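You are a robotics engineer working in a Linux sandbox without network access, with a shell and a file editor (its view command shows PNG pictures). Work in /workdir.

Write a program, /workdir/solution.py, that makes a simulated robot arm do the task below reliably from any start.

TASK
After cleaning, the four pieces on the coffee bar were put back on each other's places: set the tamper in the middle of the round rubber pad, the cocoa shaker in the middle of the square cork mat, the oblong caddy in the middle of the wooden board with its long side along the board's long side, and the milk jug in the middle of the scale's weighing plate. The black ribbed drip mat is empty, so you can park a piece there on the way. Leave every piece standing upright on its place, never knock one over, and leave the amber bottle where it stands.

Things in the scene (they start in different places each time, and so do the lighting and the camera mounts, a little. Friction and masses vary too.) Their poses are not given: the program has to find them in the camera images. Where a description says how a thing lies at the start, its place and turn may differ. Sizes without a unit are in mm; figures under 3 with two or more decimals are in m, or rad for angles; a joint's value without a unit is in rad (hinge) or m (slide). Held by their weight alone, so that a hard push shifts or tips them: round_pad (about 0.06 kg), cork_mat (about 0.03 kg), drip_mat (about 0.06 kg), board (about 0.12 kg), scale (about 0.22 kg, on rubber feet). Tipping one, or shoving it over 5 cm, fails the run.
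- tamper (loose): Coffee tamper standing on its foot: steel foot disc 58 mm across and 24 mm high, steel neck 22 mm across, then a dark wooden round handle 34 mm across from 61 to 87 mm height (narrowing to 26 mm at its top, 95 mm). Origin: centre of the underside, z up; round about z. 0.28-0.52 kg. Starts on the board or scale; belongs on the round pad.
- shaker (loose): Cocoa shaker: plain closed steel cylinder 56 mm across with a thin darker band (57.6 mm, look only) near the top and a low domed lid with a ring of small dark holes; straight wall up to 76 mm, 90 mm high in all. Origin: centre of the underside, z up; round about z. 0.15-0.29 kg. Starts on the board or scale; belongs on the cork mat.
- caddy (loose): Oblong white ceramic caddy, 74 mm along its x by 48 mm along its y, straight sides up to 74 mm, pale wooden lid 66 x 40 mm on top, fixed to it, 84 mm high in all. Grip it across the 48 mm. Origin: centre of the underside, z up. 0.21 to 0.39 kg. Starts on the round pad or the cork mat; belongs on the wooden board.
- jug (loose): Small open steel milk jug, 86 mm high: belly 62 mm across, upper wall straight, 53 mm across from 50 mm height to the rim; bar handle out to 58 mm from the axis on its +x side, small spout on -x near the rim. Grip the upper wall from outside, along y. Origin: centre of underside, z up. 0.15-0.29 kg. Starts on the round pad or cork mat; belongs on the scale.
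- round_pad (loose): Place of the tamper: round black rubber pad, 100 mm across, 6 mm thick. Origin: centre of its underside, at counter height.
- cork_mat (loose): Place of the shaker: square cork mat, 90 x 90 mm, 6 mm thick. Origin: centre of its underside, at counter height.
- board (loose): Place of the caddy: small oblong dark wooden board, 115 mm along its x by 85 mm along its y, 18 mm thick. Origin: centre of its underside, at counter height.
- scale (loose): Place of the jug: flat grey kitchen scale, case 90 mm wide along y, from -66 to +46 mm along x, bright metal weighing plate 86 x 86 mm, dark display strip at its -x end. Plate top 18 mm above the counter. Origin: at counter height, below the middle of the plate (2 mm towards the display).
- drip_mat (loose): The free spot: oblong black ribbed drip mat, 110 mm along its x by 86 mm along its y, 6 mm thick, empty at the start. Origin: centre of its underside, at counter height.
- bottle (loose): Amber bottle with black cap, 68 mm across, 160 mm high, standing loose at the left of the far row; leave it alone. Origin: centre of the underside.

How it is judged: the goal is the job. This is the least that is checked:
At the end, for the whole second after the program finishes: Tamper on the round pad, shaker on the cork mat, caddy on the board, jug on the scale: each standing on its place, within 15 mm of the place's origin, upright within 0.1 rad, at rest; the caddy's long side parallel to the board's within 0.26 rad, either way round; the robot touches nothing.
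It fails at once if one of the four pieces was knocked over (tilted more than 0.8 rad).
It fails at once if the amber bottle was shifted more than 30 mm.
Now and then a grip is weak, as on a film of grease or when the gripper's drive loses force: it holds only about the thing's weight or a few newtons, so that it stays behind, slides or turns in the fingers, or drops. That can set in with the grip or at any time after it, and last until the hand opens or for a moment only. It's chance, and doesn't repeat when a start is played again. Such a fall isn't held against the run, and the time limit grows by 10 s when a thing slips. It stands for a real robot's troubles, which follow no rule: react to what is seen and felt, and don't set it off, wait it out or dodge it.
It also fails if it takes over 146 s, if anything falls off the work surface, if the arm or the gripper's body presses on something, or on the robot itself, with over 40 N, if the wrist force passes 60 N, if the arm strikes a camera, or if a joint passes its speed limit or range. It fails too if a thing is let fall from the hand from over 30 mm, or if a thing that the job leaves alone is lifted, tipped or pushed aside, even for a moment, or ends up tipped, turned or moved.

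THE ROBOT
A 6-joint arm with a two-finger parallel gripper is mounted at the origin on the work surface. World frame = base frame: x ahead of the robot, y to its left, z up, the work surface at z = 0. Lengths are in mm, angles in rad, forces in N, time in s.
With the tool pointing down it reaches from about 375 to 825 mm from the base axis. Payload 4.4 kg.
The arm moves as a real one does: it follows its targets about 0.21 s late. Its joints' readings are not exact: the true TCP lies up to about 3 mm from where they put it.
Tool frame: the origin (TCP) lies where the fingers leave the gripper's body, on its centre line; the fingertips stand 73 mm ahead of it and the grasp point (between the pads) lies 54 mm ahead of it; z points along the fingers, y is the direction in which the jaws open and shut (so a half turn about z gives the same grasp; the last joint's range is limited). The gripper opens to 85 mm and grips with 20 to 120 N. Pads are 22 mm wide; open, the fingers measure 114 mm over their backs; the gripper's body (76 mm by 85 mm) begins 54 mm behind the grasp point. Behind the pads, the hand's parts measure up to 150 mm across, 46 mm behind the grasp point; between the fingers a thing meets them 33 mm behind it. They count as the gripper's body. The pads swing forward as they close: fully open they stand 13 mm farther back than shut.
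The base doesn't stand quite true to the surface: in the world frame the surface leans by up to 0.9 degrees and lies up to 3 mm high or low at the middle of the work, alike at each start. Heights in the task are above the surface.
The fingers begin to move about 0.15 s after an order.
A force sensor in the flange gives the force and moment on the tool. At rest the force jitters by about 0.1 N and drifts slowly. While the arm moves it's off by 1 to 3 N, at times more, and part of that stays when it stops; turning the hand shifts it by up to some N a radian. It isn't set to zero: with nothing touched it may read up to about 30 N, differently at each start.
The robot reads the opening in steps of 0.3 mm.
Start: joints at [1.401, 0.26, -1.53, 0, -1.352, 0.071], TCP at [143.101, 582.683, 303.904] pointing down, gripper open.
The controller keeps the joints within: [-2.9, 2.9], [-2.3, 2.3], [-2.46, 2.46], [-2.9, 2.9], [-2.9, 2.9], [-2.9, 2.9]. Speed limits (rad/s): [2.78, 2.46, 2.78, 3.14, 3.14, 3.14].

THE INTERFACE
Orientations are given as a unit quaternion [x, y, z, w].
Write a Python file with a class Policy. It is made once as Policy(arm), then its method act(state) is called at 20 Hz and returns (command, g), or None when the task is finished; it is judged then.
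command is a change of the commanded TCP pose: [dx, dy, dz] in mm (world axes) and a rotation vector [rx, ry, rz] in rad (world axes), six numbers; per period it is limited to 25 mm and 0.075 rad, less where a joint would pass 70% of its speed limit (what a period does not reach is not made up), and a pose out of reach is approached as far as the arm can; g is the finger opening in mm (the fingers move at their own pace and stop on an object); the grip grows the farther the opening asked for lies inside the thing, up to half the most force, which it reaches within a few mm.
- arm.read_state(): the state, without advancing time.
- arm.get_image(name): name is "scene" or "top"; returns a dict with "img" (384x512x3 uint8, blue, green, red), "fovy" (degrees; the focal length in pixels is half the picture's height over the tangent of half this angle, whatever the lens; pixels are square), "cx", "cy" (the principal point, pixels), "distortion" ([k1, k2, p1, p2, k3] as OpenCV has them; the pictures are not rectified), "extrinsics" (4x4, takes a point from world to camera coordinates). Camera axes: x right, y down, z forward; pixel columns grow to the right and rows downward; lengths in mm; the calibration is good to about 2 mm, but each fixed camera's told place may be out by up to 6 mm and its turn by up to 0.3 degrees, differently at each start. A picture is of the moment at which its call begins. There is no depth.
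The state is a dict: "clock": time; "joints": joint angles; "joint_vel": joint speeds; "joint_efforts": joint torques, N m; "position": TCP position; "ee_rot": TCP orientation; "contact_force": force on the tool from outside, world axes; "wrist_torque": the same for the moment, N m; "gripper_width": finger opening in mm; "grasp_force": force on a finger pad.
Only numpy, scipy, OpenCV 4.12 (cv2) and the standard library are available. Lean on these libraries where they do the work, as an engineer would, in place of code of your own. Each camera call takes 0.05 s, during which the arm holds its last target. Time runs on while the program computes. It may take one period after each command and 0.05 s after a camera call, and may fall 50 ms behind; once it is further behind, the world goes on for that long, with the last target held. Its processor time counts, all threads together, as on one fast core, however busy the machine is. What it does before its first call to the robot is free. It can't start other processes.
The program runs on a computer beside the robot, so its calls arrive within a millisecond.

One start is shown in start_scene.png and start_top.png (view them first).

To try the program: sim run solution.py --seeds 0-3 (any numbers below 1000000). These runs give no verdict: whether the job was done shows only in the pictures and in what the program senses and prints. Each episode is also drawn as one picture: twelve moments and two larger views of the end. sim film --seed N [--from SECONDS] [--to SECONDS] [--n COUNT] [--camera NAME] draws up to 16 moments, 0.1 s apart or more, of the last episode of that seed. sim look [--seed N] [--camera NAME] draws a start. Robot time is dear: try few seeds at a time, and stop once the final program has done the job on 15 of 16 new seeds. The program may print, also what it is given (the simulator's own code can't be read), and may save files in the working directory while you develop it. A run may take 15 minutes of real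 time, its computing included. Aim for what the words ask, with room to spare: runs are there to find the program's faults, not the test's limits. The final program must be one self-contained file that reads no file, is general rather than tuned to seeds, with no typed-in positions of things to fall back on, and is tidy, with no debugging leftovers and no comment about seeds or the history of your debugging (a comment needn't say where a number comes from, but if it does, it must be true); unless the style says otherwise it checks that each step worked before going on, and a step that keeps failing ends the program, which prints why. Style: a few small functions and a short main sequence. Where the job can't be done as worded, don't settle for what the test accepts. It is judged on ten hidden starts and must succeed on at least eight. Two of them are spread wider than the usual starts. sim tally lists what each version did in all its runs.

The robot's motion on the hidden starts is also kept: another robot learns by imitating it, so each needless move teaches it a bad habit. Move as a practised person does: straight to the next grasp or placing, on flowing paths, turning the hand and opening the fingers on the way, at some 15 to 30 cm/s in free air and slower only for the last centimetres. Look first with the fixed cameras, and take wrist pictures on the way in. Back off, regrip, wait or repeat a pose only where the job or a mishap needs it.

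View /workdir/start_scene.png

View /workdir/start_top.png

```bash
cd /workdir; ls -la; sim --help; sim run --help; sim look --help; sim film --help; nproc; python3 -c "import cv2,scipy,numpy;print(cv2.__version__,scipy.__version__,numpy.__version__)"
```

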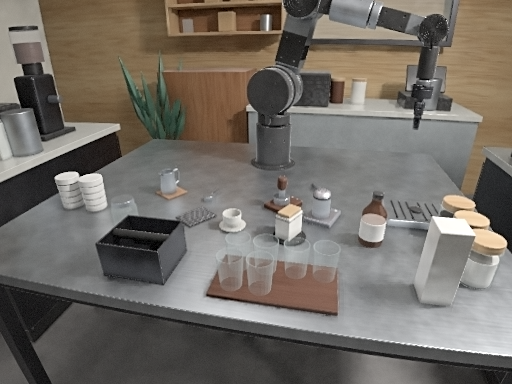

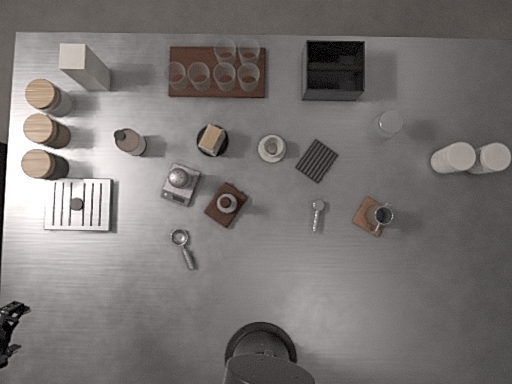

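```text
total 540
drwxr-xr-x  3 agent agent   4096 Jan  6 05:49 .
drwxr-xr-x 23 root  root    4096 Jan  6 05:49 ..
drwxr-xr-x  2 agent agent   4096 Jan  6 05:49 pics
-rw-r--r--  1 agent agent 275457 Jan  1  1970 start_scene.png
-rw-r--r--  1 agent agent 259558 Jan  1  1970 start_top.png
usage: sim [-h] {run,look,film,tally} ...

positional arguments:
  {run,look,film,tally}

options:
  -h, --help            show this help message and exit
usage: sim run [-h] [--seeds SEEDS] [--film] program

positional arguments:
  program

options:
  -h, --help     show this help message and exit
  --seeds SEEDS
  --film
usage: sim look [-h] [--seed SEED] [--camera CAMERA]

options:
  -h, --help       show this help message and exit
  --seed SEED
  --camera CAMERA
usage: sim film [-h] [--seed SEED] [--from START] [--to STOP] [--n N]
                [--camera CAMERA]

options:
  -h, --help       show this help message and exit
  --seed SEED
  --from START
  --to STOP
  --n N
  --camera CAMERA
4
4.12.0 1.16.1 2.3.5
```

```bash
cd /workdir; mkdir -p data; cat > cap.py <<'E'
import numpy as np, pickle, os
class Policy:
    def __init__(s, arm):
        s.arm=arm
    def act(s, st):
        d={n:s.arm.get_image(n) for n in ("scene","top")}
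        d['top2']=s.arm.get_image('top'); d['scene2']=s.arm.get_image('scene')
        d['state']=st
        i=0
        while True:
            try:
                f=open(f'/workdir/data/c{i}.pkl','xb'); break
            except FileExistsError: i+=1
        pickle.dump(d,f); f.close()
        print(i, st)
        for n in ("scene","top"): print({k:v for k,v in d[n].items() if k!='img'})
        return None
E
time sim run cap.py --seeds 0-1; sim look --seed 2; ls pics data
```

```text
seed 0: ran (1.5 s)
  peaks (forces smoothed over 0.04 s; joint_speed as a share of its limit): {'wrist_N': 0.02, 'joint_speed': 0.0}
  printed:
    1 {'clock': 0.0, 'joints': array([ 1.40117896e+00,  2.60498279e-01, -1.53040233e+00,  8.66835152e-05,
           -1.35169870e+00,  7.12393210e-02]), 'joint_vel': array([ 3.29045201e-04, -1.11404098e-04, -7.57271165e-04, -1.96130451e-04,
            3.05359313e-05, -2.92657344e-04]), 'joint_efforts': array([-2.06815854e-01, -5.69792474e+01,  3.59305329e+01, -1.32677897e+00,
           -2.57119419e-02,  2.86486022e-03]), 'position': array([143.0508543 , 582.4627462 , 303.34865628]), 'ee_rot': array([ 7.86910279e-01,  6.17067222e-01, -4.01394770e-04,  3.06610032e-04]), 'contact_force': array([  4.02153155,   7.30426692, -12.20752817]), 'wrist_torque': array([ 0.19008245, -0.24090479, -0.08079528]), 'grasp_force': 0.0, 'gripper_width': 85.44900000000001}
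    {'fovy': 61.373149279970306, 'cx': 253.616135621917, 'cy': 199.00989047225278, 'distortion': array([-0.07429765,  0.        ,  0.        ,  0.        ,  0.        ]), 'extrinsics': array([[-2.18265273e-01,  9.75721695e-01,  1.80954070e-02,
             8.21565276e+01],
           [ 4.55035728e-01,  1.18158167e-01, -8.82599079e-01,
            -1.95169289e+02],
           [-8.63309190e-01, -1.84406672e-01, -4.69778056e-01,
             1.56966476e+03],
           [ 0.00000000e+00,  0.00000000e+00,  0.00000000e+00,
             1.00000000e+00]])}
    {'fovy': 52.08387280230209, 'cx': 250.00504619550924, 'cy': 190.7107347829515, 'distortion': array([-0.0186084,  0.       ,  0.       ,  0.       ,  0.       ]), 'extrinsics': array([[-7.36265502e-03, -9.99944061e-01, -7.59386086e-03,
             1.59590486e+01],
           [-9.96736778e-01,  7.94907431e-03, -8.03281258e-02,
             5.17813866e+02],
           [ 8.03839965e-02,  6.97765213e-03, -9.96739547e-01,
             1.14644261e+03],
           [ 0.00000000e+00,  0.00000000e+00,  0.00000000e+00,
             1.00000000e+00]])}
seed 1: ran (1.5 s)
  peaks (forces smoothed over 0.04 s; joint_speed as a share of its limit): {'wrist_N': 0.02, 'joint_speed': 0.0}
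  printed:
    0 {'clock': 0.0, 'joints': array([ 1.40120726e+00,  2.60524211e-01, -1.53044179e+00,  5.85175551e-05,
           -1.35169071e+00,  7.13141664e-02]), 'joint_vel': array([-8.83513458e-05,  1.82831357e-04, -6.68247677e-04,  2.99573336e-05,
            1.19202023e-03,  2.34001245e-04]), 'joint_efforts': array([-2.05262756e-01, -5.69886390e+01,  3.59340776e+01, -1.32571536e+00,
           -1.77976997e-02,  6.66952580e-03]), 'position': array([143.03988318, 582.45131326, 303.31510503]), 'ee_rot': array([ 7.86922738e-01,  6.17051312e-01, -4.13416876e-04,  3.36087875e-04]), 'contact_force': array([ 0.97027718, -7.26647321, -3.15605423]), 'wrist_torque': array([-0.07570625,  0.02600454, -0.07209663]), 'grasp_force': 0.0, 'gripper_width': 85.44900000000001}
    {'fovy': 61.373149279970306, 'cx': 253.616135621917, 'cy': 199.00989047225278, 'distortion': array([-0.07429765,  0.        ,  0.        ,  0.        ,  0.        ]), 'extrinsics': array([[-1.88994683e-01,  9.81795674e-01,  1.89278724e-02,
             5.93673303e+01],
           [ 4.38211570e-01,  1.01573490e-01, -8.93114464e-01,
            -1.94267695e+02],
           [-8.78778487e-01, -1.60499472e-01, -4.49431073e-01,
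             1.55682280e+03],
           [ 0.00000000e+00,  0.00000000e+00,  0.00000000e+00,
             1.00000000e+00]])}
    {'fovy': 52.08387280230209, 'cx': 250.00504619550924, 'cy': 190.7107347829515, 'distortion': array([-0.0186084,  0.       ,  0.       ,  0.       ,  0.       ]), 'extrinsics': array([[-2.01494532e-02, -9.99721952e-01, -1.22481923e-02,
             3.71676489e+01],
           [-9.95733416e-01,  2.11694472e-02, -8.98154727e-02,
             5.12934602e+02],
           [ 9.00497871e-02,  1.03862017e-02, -9.95883107e-01,
             1.16393398e+03],
           [ 0.00000000e+00,  0.00000000e+00,  0.00000000e+00,
             1.00000000e+00]])}
2 run
picture: /workdir/pics/look_1.png
data:
c0.pkl
c1.pkl

pics:
look_1.png

real	0m4.362s
user	0m0.036s
sys	0m0.008s
```

```bash
cd /workdir; sed -i '/for n in ("scene","top"): print/d; s/print(i, st)/print("file",i)/' cap.py; sim run cap.py --seeds 2-15 | grep -E "seed|file" | paste - - ; cat > view.py <<'E'
import pickle,cv2,numpy as np,sys
def load(i): return pickle.load(open(f'/workdir/data/c{i}.pkl','rb'))
if __name__=='__main__':
  for k in range(4):
    ims=[cv2.resize(load(i)['top']['img'][20:300,40:470],None,fx=2,fy=2,interpolation=cv2.INTER_CUBIC) for i in range(4*k,4*k+4)]
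    cv2.imwrite(f'pics/top{k}.png',np.vstack([np.hstack(ims[:2]),np.hstack(ims[2:])]))
    ims=[cv2.resize(load(i)['scene']['img'][130:310,110:410],None,fx=3,fy=3,interpolation=cv2.INTER_CUBIC) for i in range(4*k,4*k+4)]
    cv2.imwrite(f'pics/sc{k}.png',np.vstack([np.hstack(ims[:2]),np.hstack(ims[2:])]))
E
python3 view.py
```

View /workdir/pics/top0.png

View /workdir/pics/sc0.png

```text
seed 2: ran (1.5 s)	    file 2
seed 3: ran (1.5 s)	    file 5
seed 4: ran (1.5 s)	    file 4
seed 5: ran (1.5 s)	    file 3
seed 6: ran (1.5 s)	    file 6
seed 7: ran (1.5 s)	    file 7
seed 8: ran (1.5 s)	    file 8
seed 9: ran (1.5 s)	    file 9
seed 10: ran (1.5 s)	    file 10
seed 11: ran (1.5 s)	    file 12
seed 12: ran (1.5 s)	    file 11
seed 13: ran (1.5 s)	    file 13
seed 14: ran (1.5 s)	    file 14
seed 15: ran (1.5 s)	    file 15
```

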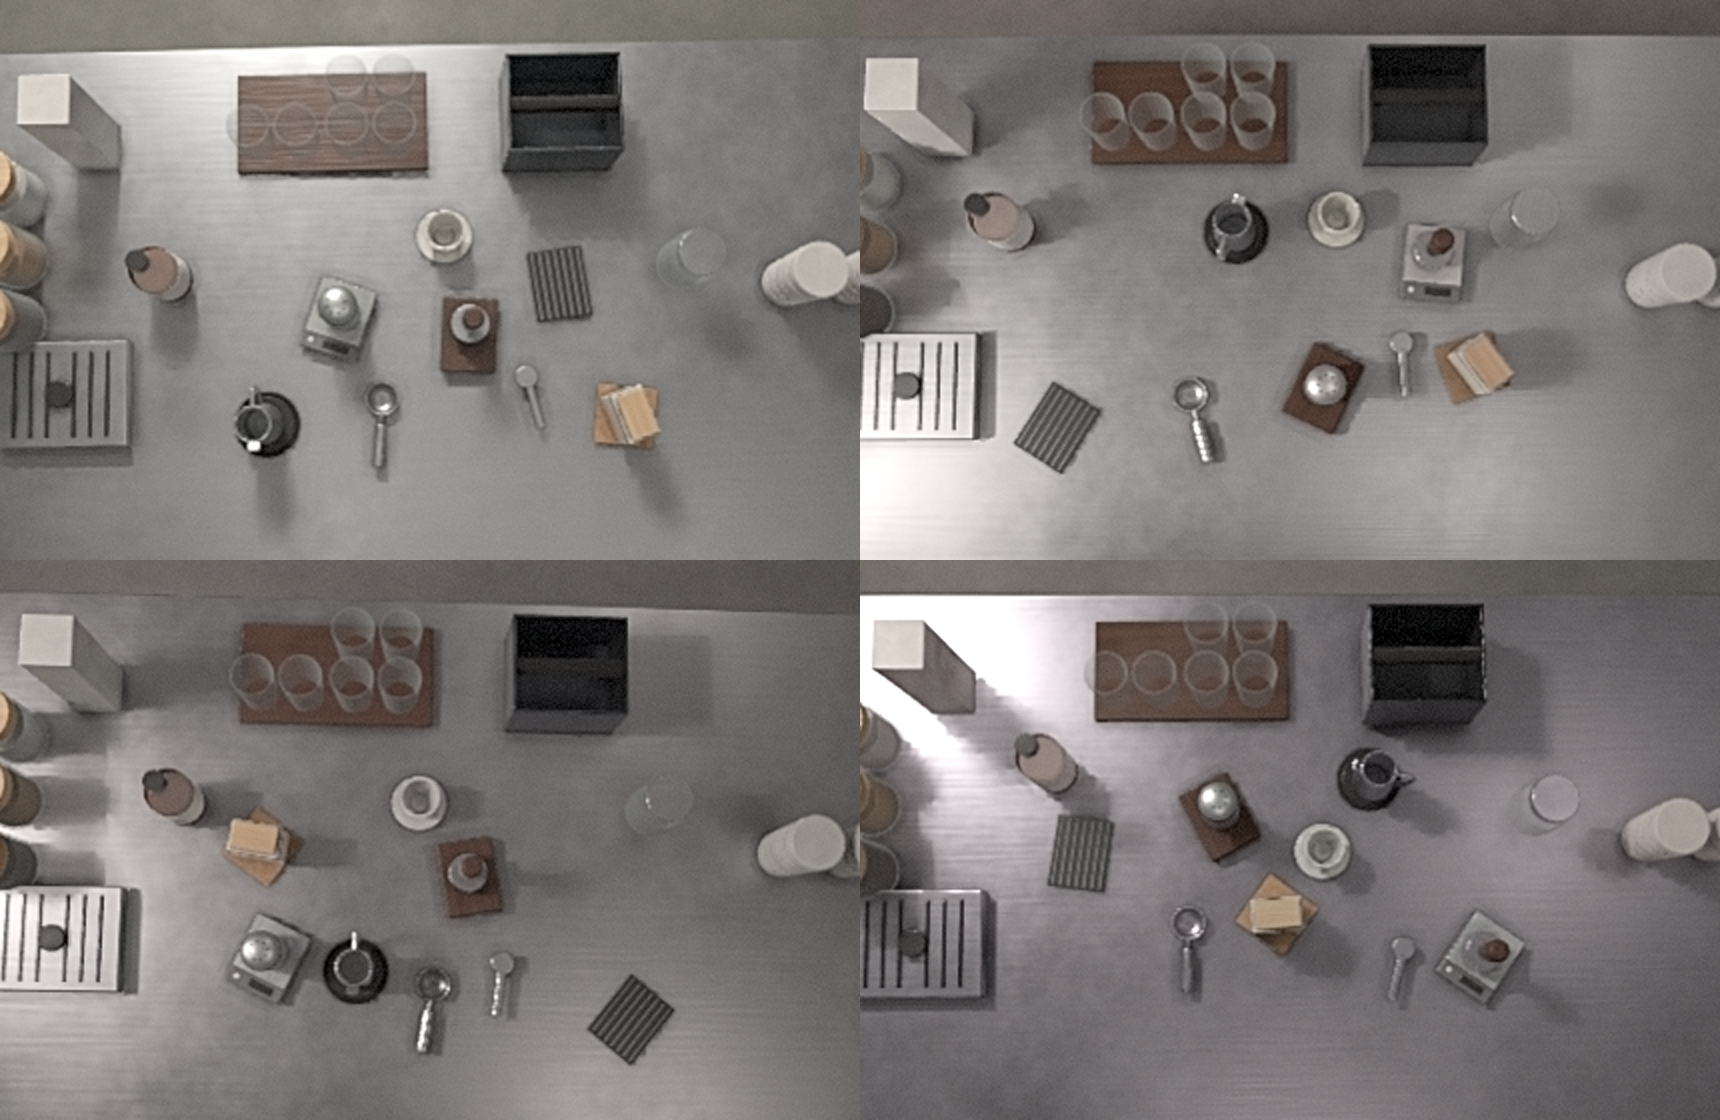

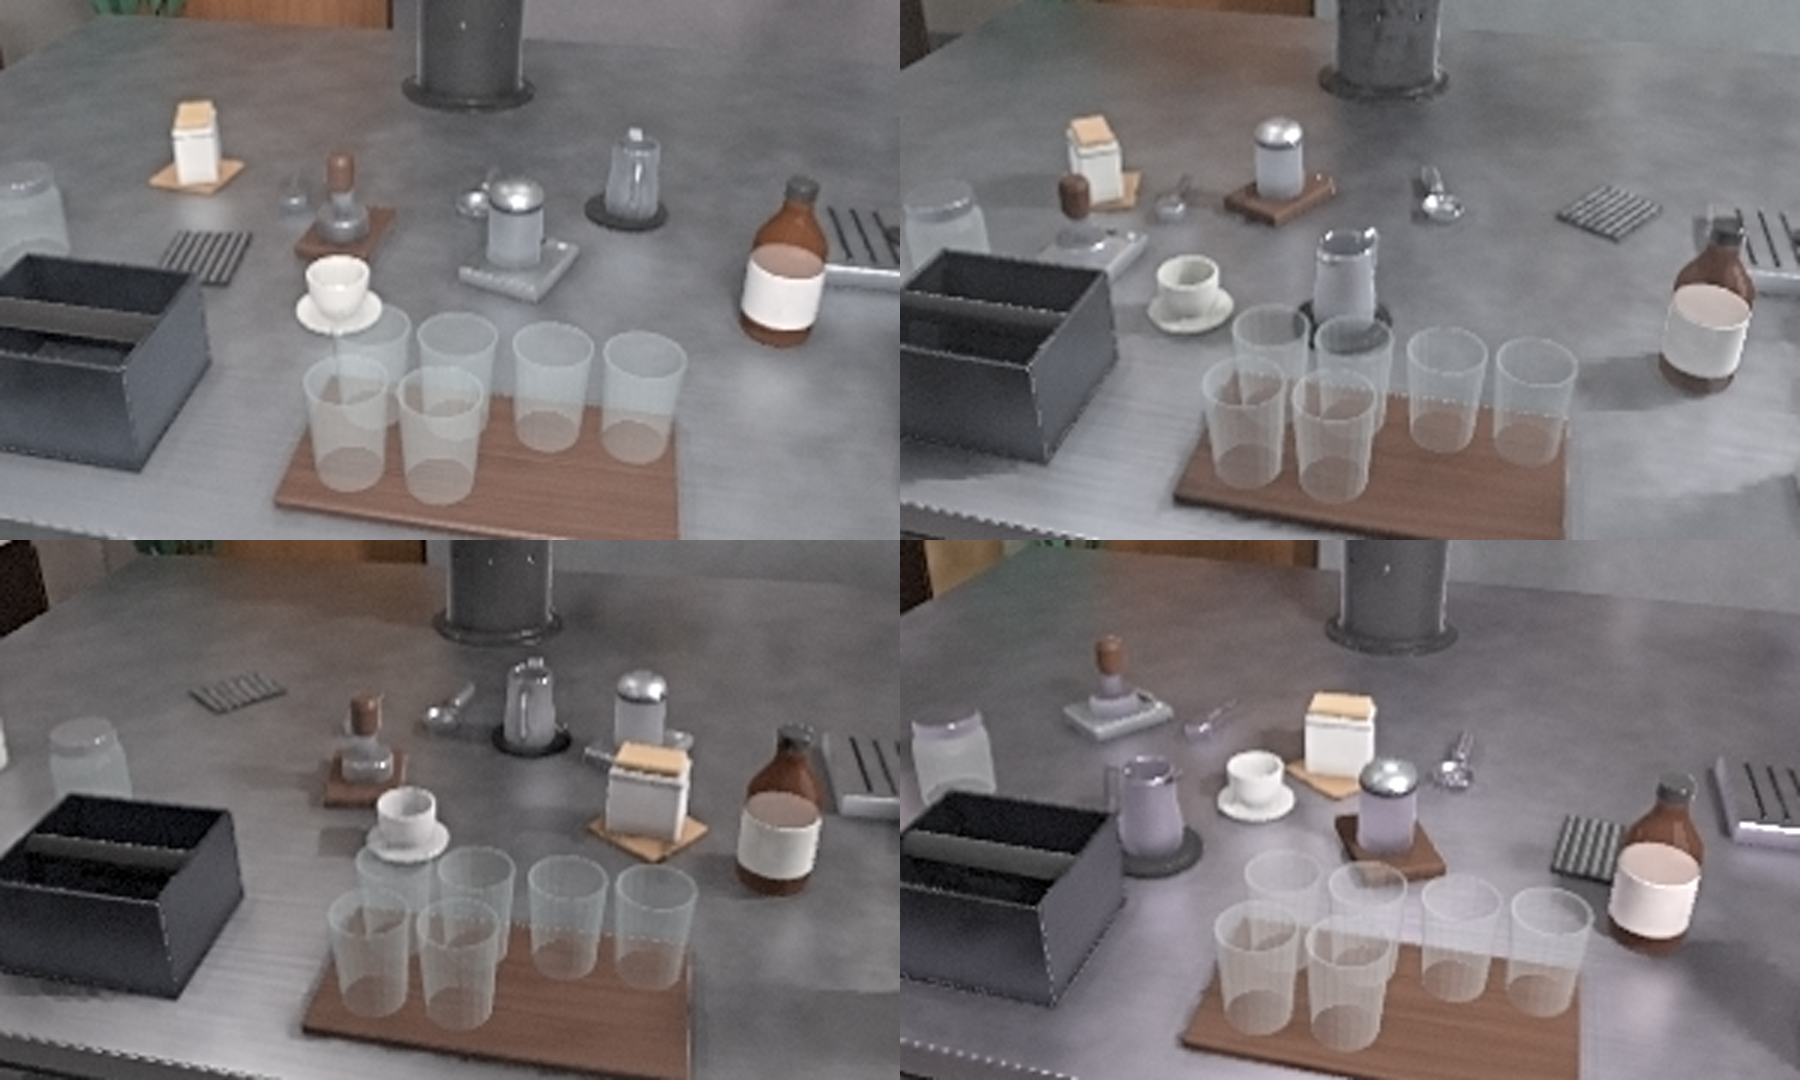

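```bash
cd /workdir; cat >> view.py <<'E'
def proj(c,P):
    P=np.asarray(P,float);E=c['extrinsics'];q=P@E[:3,:3].T+E[:3,3]
    n=q[...,:2]/q[...,2:];r2=(n**2).sum(-1,keepdims=True);f=192/np.tan(np.radians(c['fovy'])/2)
    return n*(1+c['distortion'][0]*r2)*f+[c['cx'],c['cy']]
def rect(c,z=6,x=(800,300),y=(450,-450),s=1.0):
    X,Y=np.meshgrid(np.arange(x[0],x[1],-s),np.arange(y[0],y[1],-s),indexing='ij')
    uv=proj(c,np.stack([X,Y,np.full_like(X,z)],-1)).astype(np.float32)
    return cv2.remap(c['img'],uv[...,0],uv[...,1],cv2.INTER_CUBIC)
E
python3 -c "
from view import *
for k in range(2):
    ims=[rect(load(i)['top']) for i in range(4+6*k,10+6*k)]
    cv2.imwrite(f'pics/r{k}.png',np.vstack([np.hstack(ims[j:j+2]) for j in (0,2,4)]))
d=load(0);print((d['top']['img'].astype(float)-d['top2']['img']).std())
for i in range(16):
  d=load(i)
  print([(-d[n]['extrinsics'][:3,:3].T@d[n]['extrinsics'][:3,3]).round() for n in ('top','scene')])
"
```

View /workdir/pics/r0.png

View /workdir/pics/r1.png

```text
3.0033064461356007
[array([ 407.,   14., 1206.]), array([1464.,  211.,  525.])]
[array([ 424.,    4., 1184.]), array([1462.,  232.,  564.])]
[array([ 418.,   31., 1211.]), array([1481.,  239.,  549.])]
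[array([ 417.,   26., 1197.]), array([1468.,  220.,  549.])]
[array([4.080e+02, 1.000e+00, 1.209e+03]), array([1478.,  248.,  550.])]
[array([ 431.,   14., 1212.]), array([1480.,  223.,  551.])]
[array([ 444.,    0., 1199.]), array([1463.,  227.,  556.])]
[array([ 403.,    5., 1190.]), array([1456.,  216.,  524.])]
[array([ 439.,   23., 1201.]), array([1495.,  232.,  524.])]
[array([ 417.,   13., 1210.]), array([1469.,  240.,  536.])]
[array([ 444.,    4., 1216.]), array([1465.,  237.,  548.])]
[array([ 426.,   21., 1199.]), array([1468.,  238.,  559.])]
[array([ 414.,    6., 1216.]), array([1457.,  249.,  549.])]
[array([ 441.,   11., 1212.]), array([1486.,  234.,  553.])]
[array([ 438.,   14., 1203.]), array([1481.,  222.,  543.])]
[array([ 414.,   18., 1211.]), array([1464.,  208.,  535.])]
```

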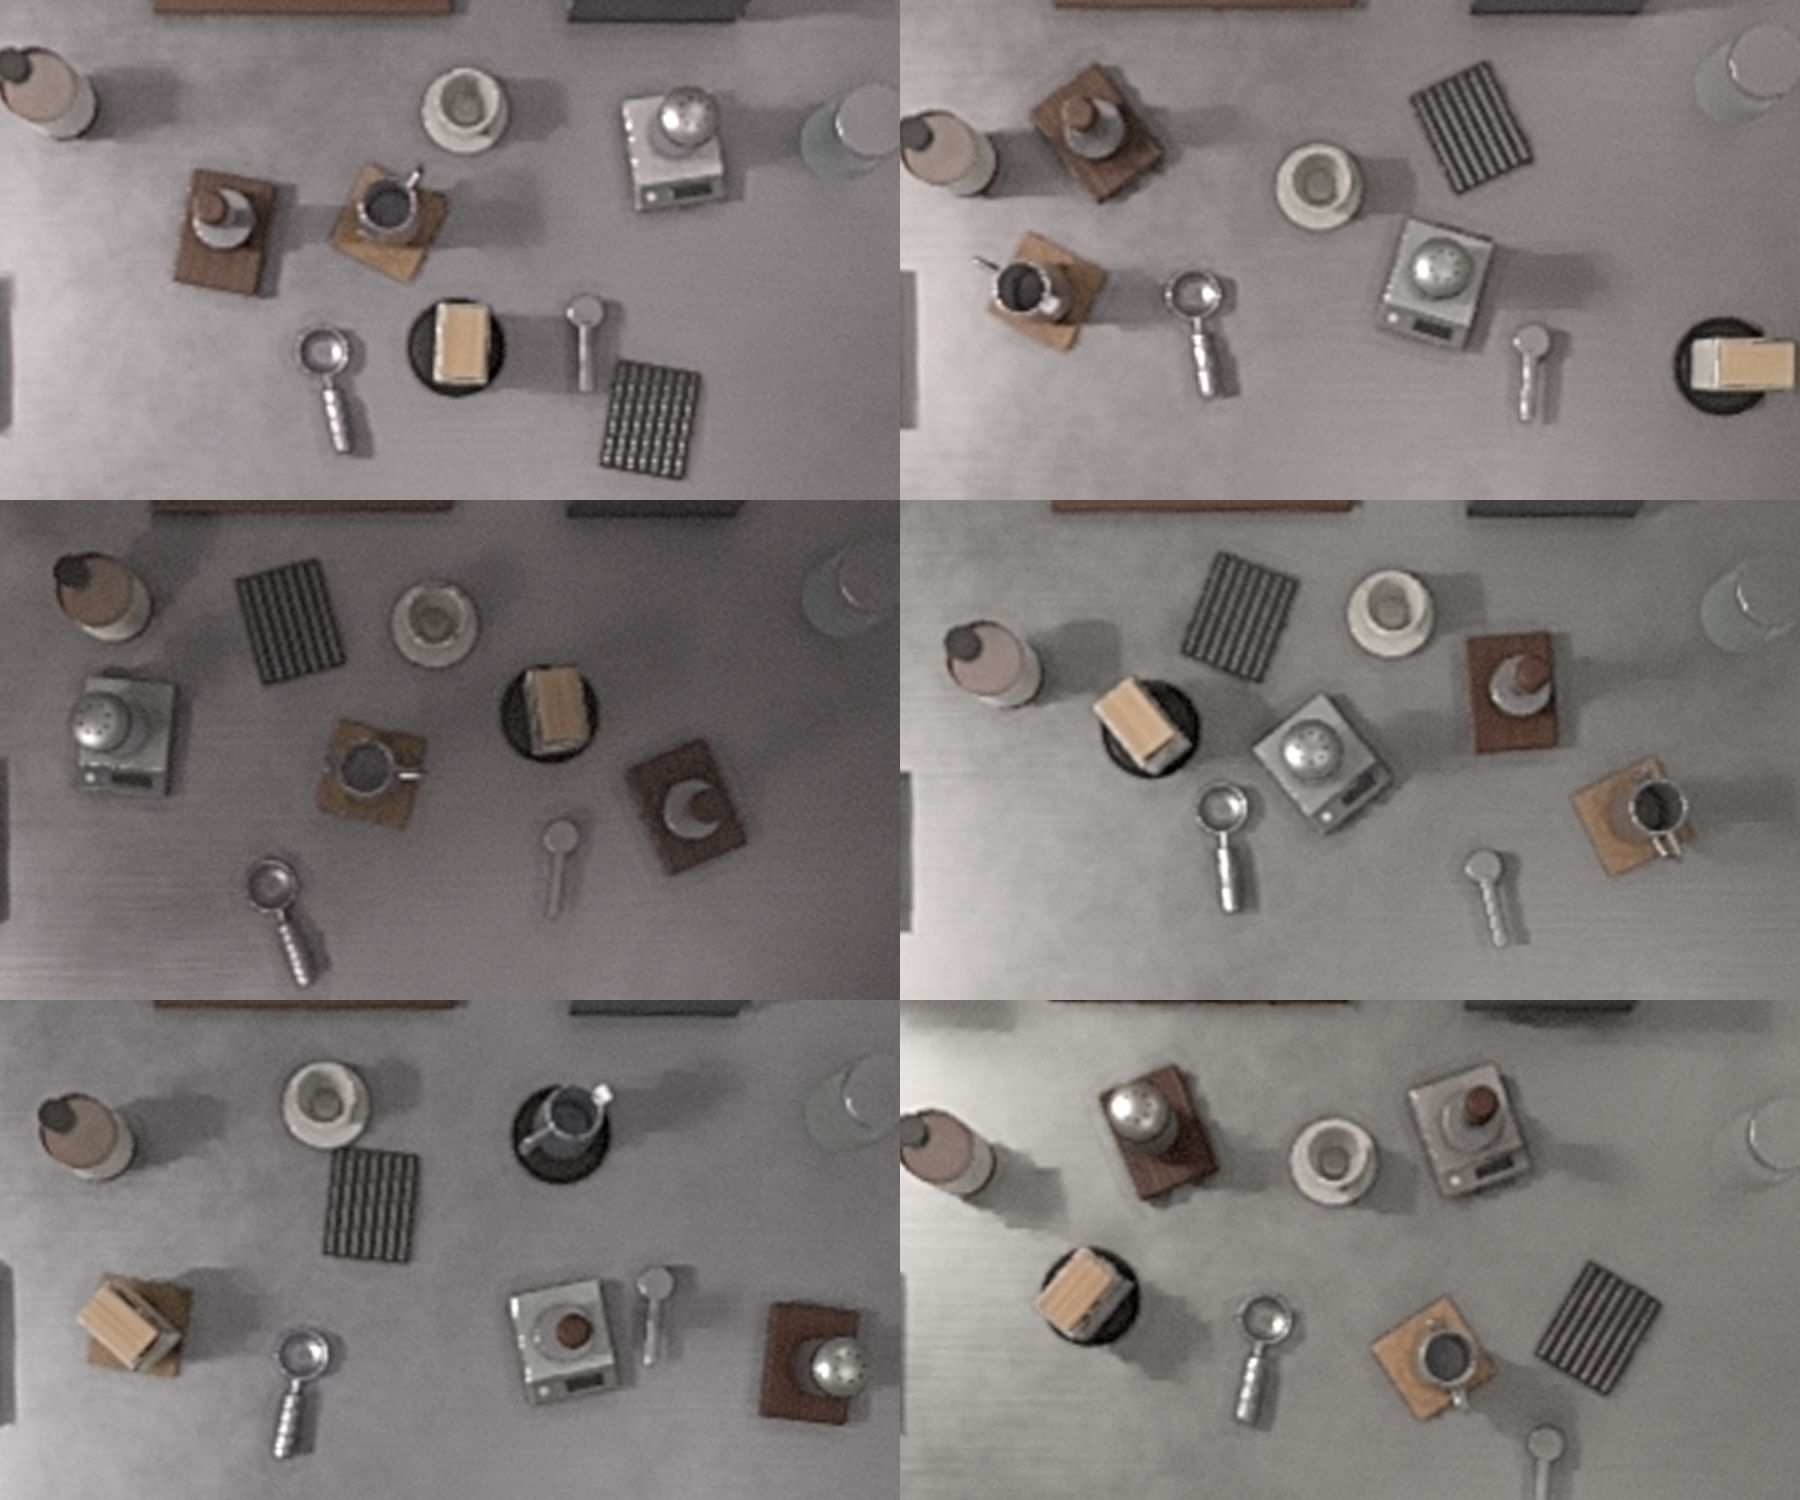

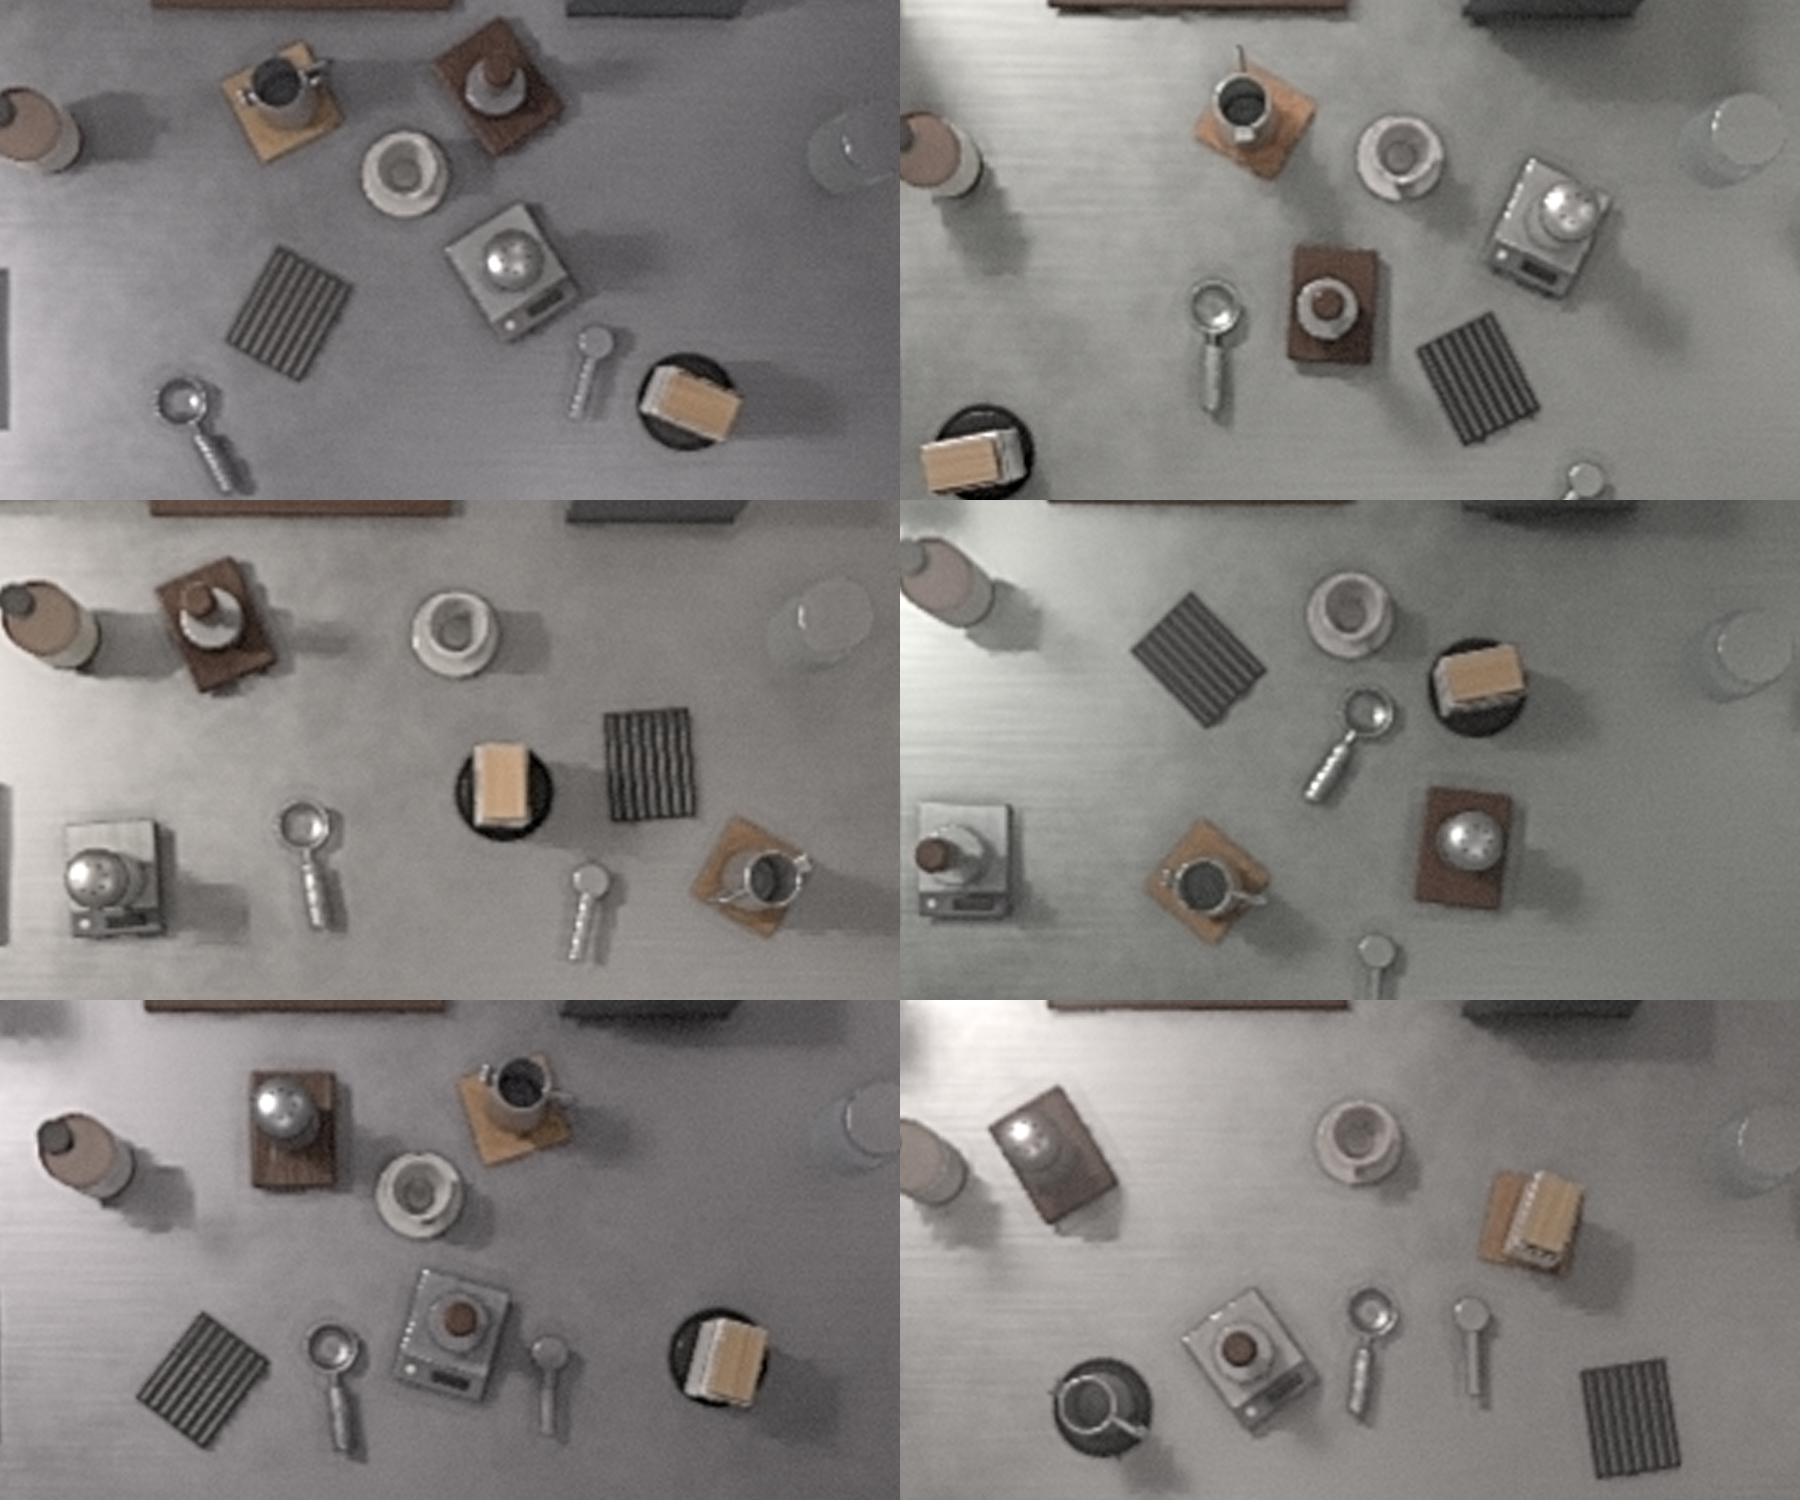

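```bash
cd /workdir; python3 -c "
from view import *
def avg(d,n):
    c=dict(d[n]);c['img']=((d[n]['img'].astype(int)+d[n+'2']['img'])//2).astype(np.uint8);return c
ims=[rect(avg(load(i),'top'),z=10,x=(150,-60),y=(140,-140),s=.65) for i in range(16)]
cv2.imwrite('pics/a.png',np.vstack([np.hstack(ims[j:j+4]) for j in (0,4,8,12)]))
J={4:(595,60),5:(510,320),6:(530,80),7:(490,-290),8:(680,-115),9:(440,-95),10:(700,170),11:(690,100),12:(420,-305),13:(415,145),14:(700,-65),15:(395,250),0:(395,215),1:(700,90),2:(420,85),3:(715,-125)}
ims=[]
for i in range(16):
    d=load(i);x,y=J[i]
    a=rect(avg(d,'top'),z=90,x=(x+90,x-90),y=(y+90,y-90),s=.8)
    u,v=proj(d['scene'],[x,y,50]).astype(int)
    b=cv2.resize(avg(d,'scene')['img'][v-25:v+25,u-25:u+25],a.shape[:2],interpolation=cv2.INTER_CUBIC)
    ims.append(cv2.convertScaleAbs(np.hstack([a,b]),alpha=1.4))
cv2.imwrite('pics/b.png',np.vstack([np.hstack(ims[j:j+4]) for j in (0,4,8,12)]))
"
```

View /workdir/pics/a.png

View /workdir/pics/b.png

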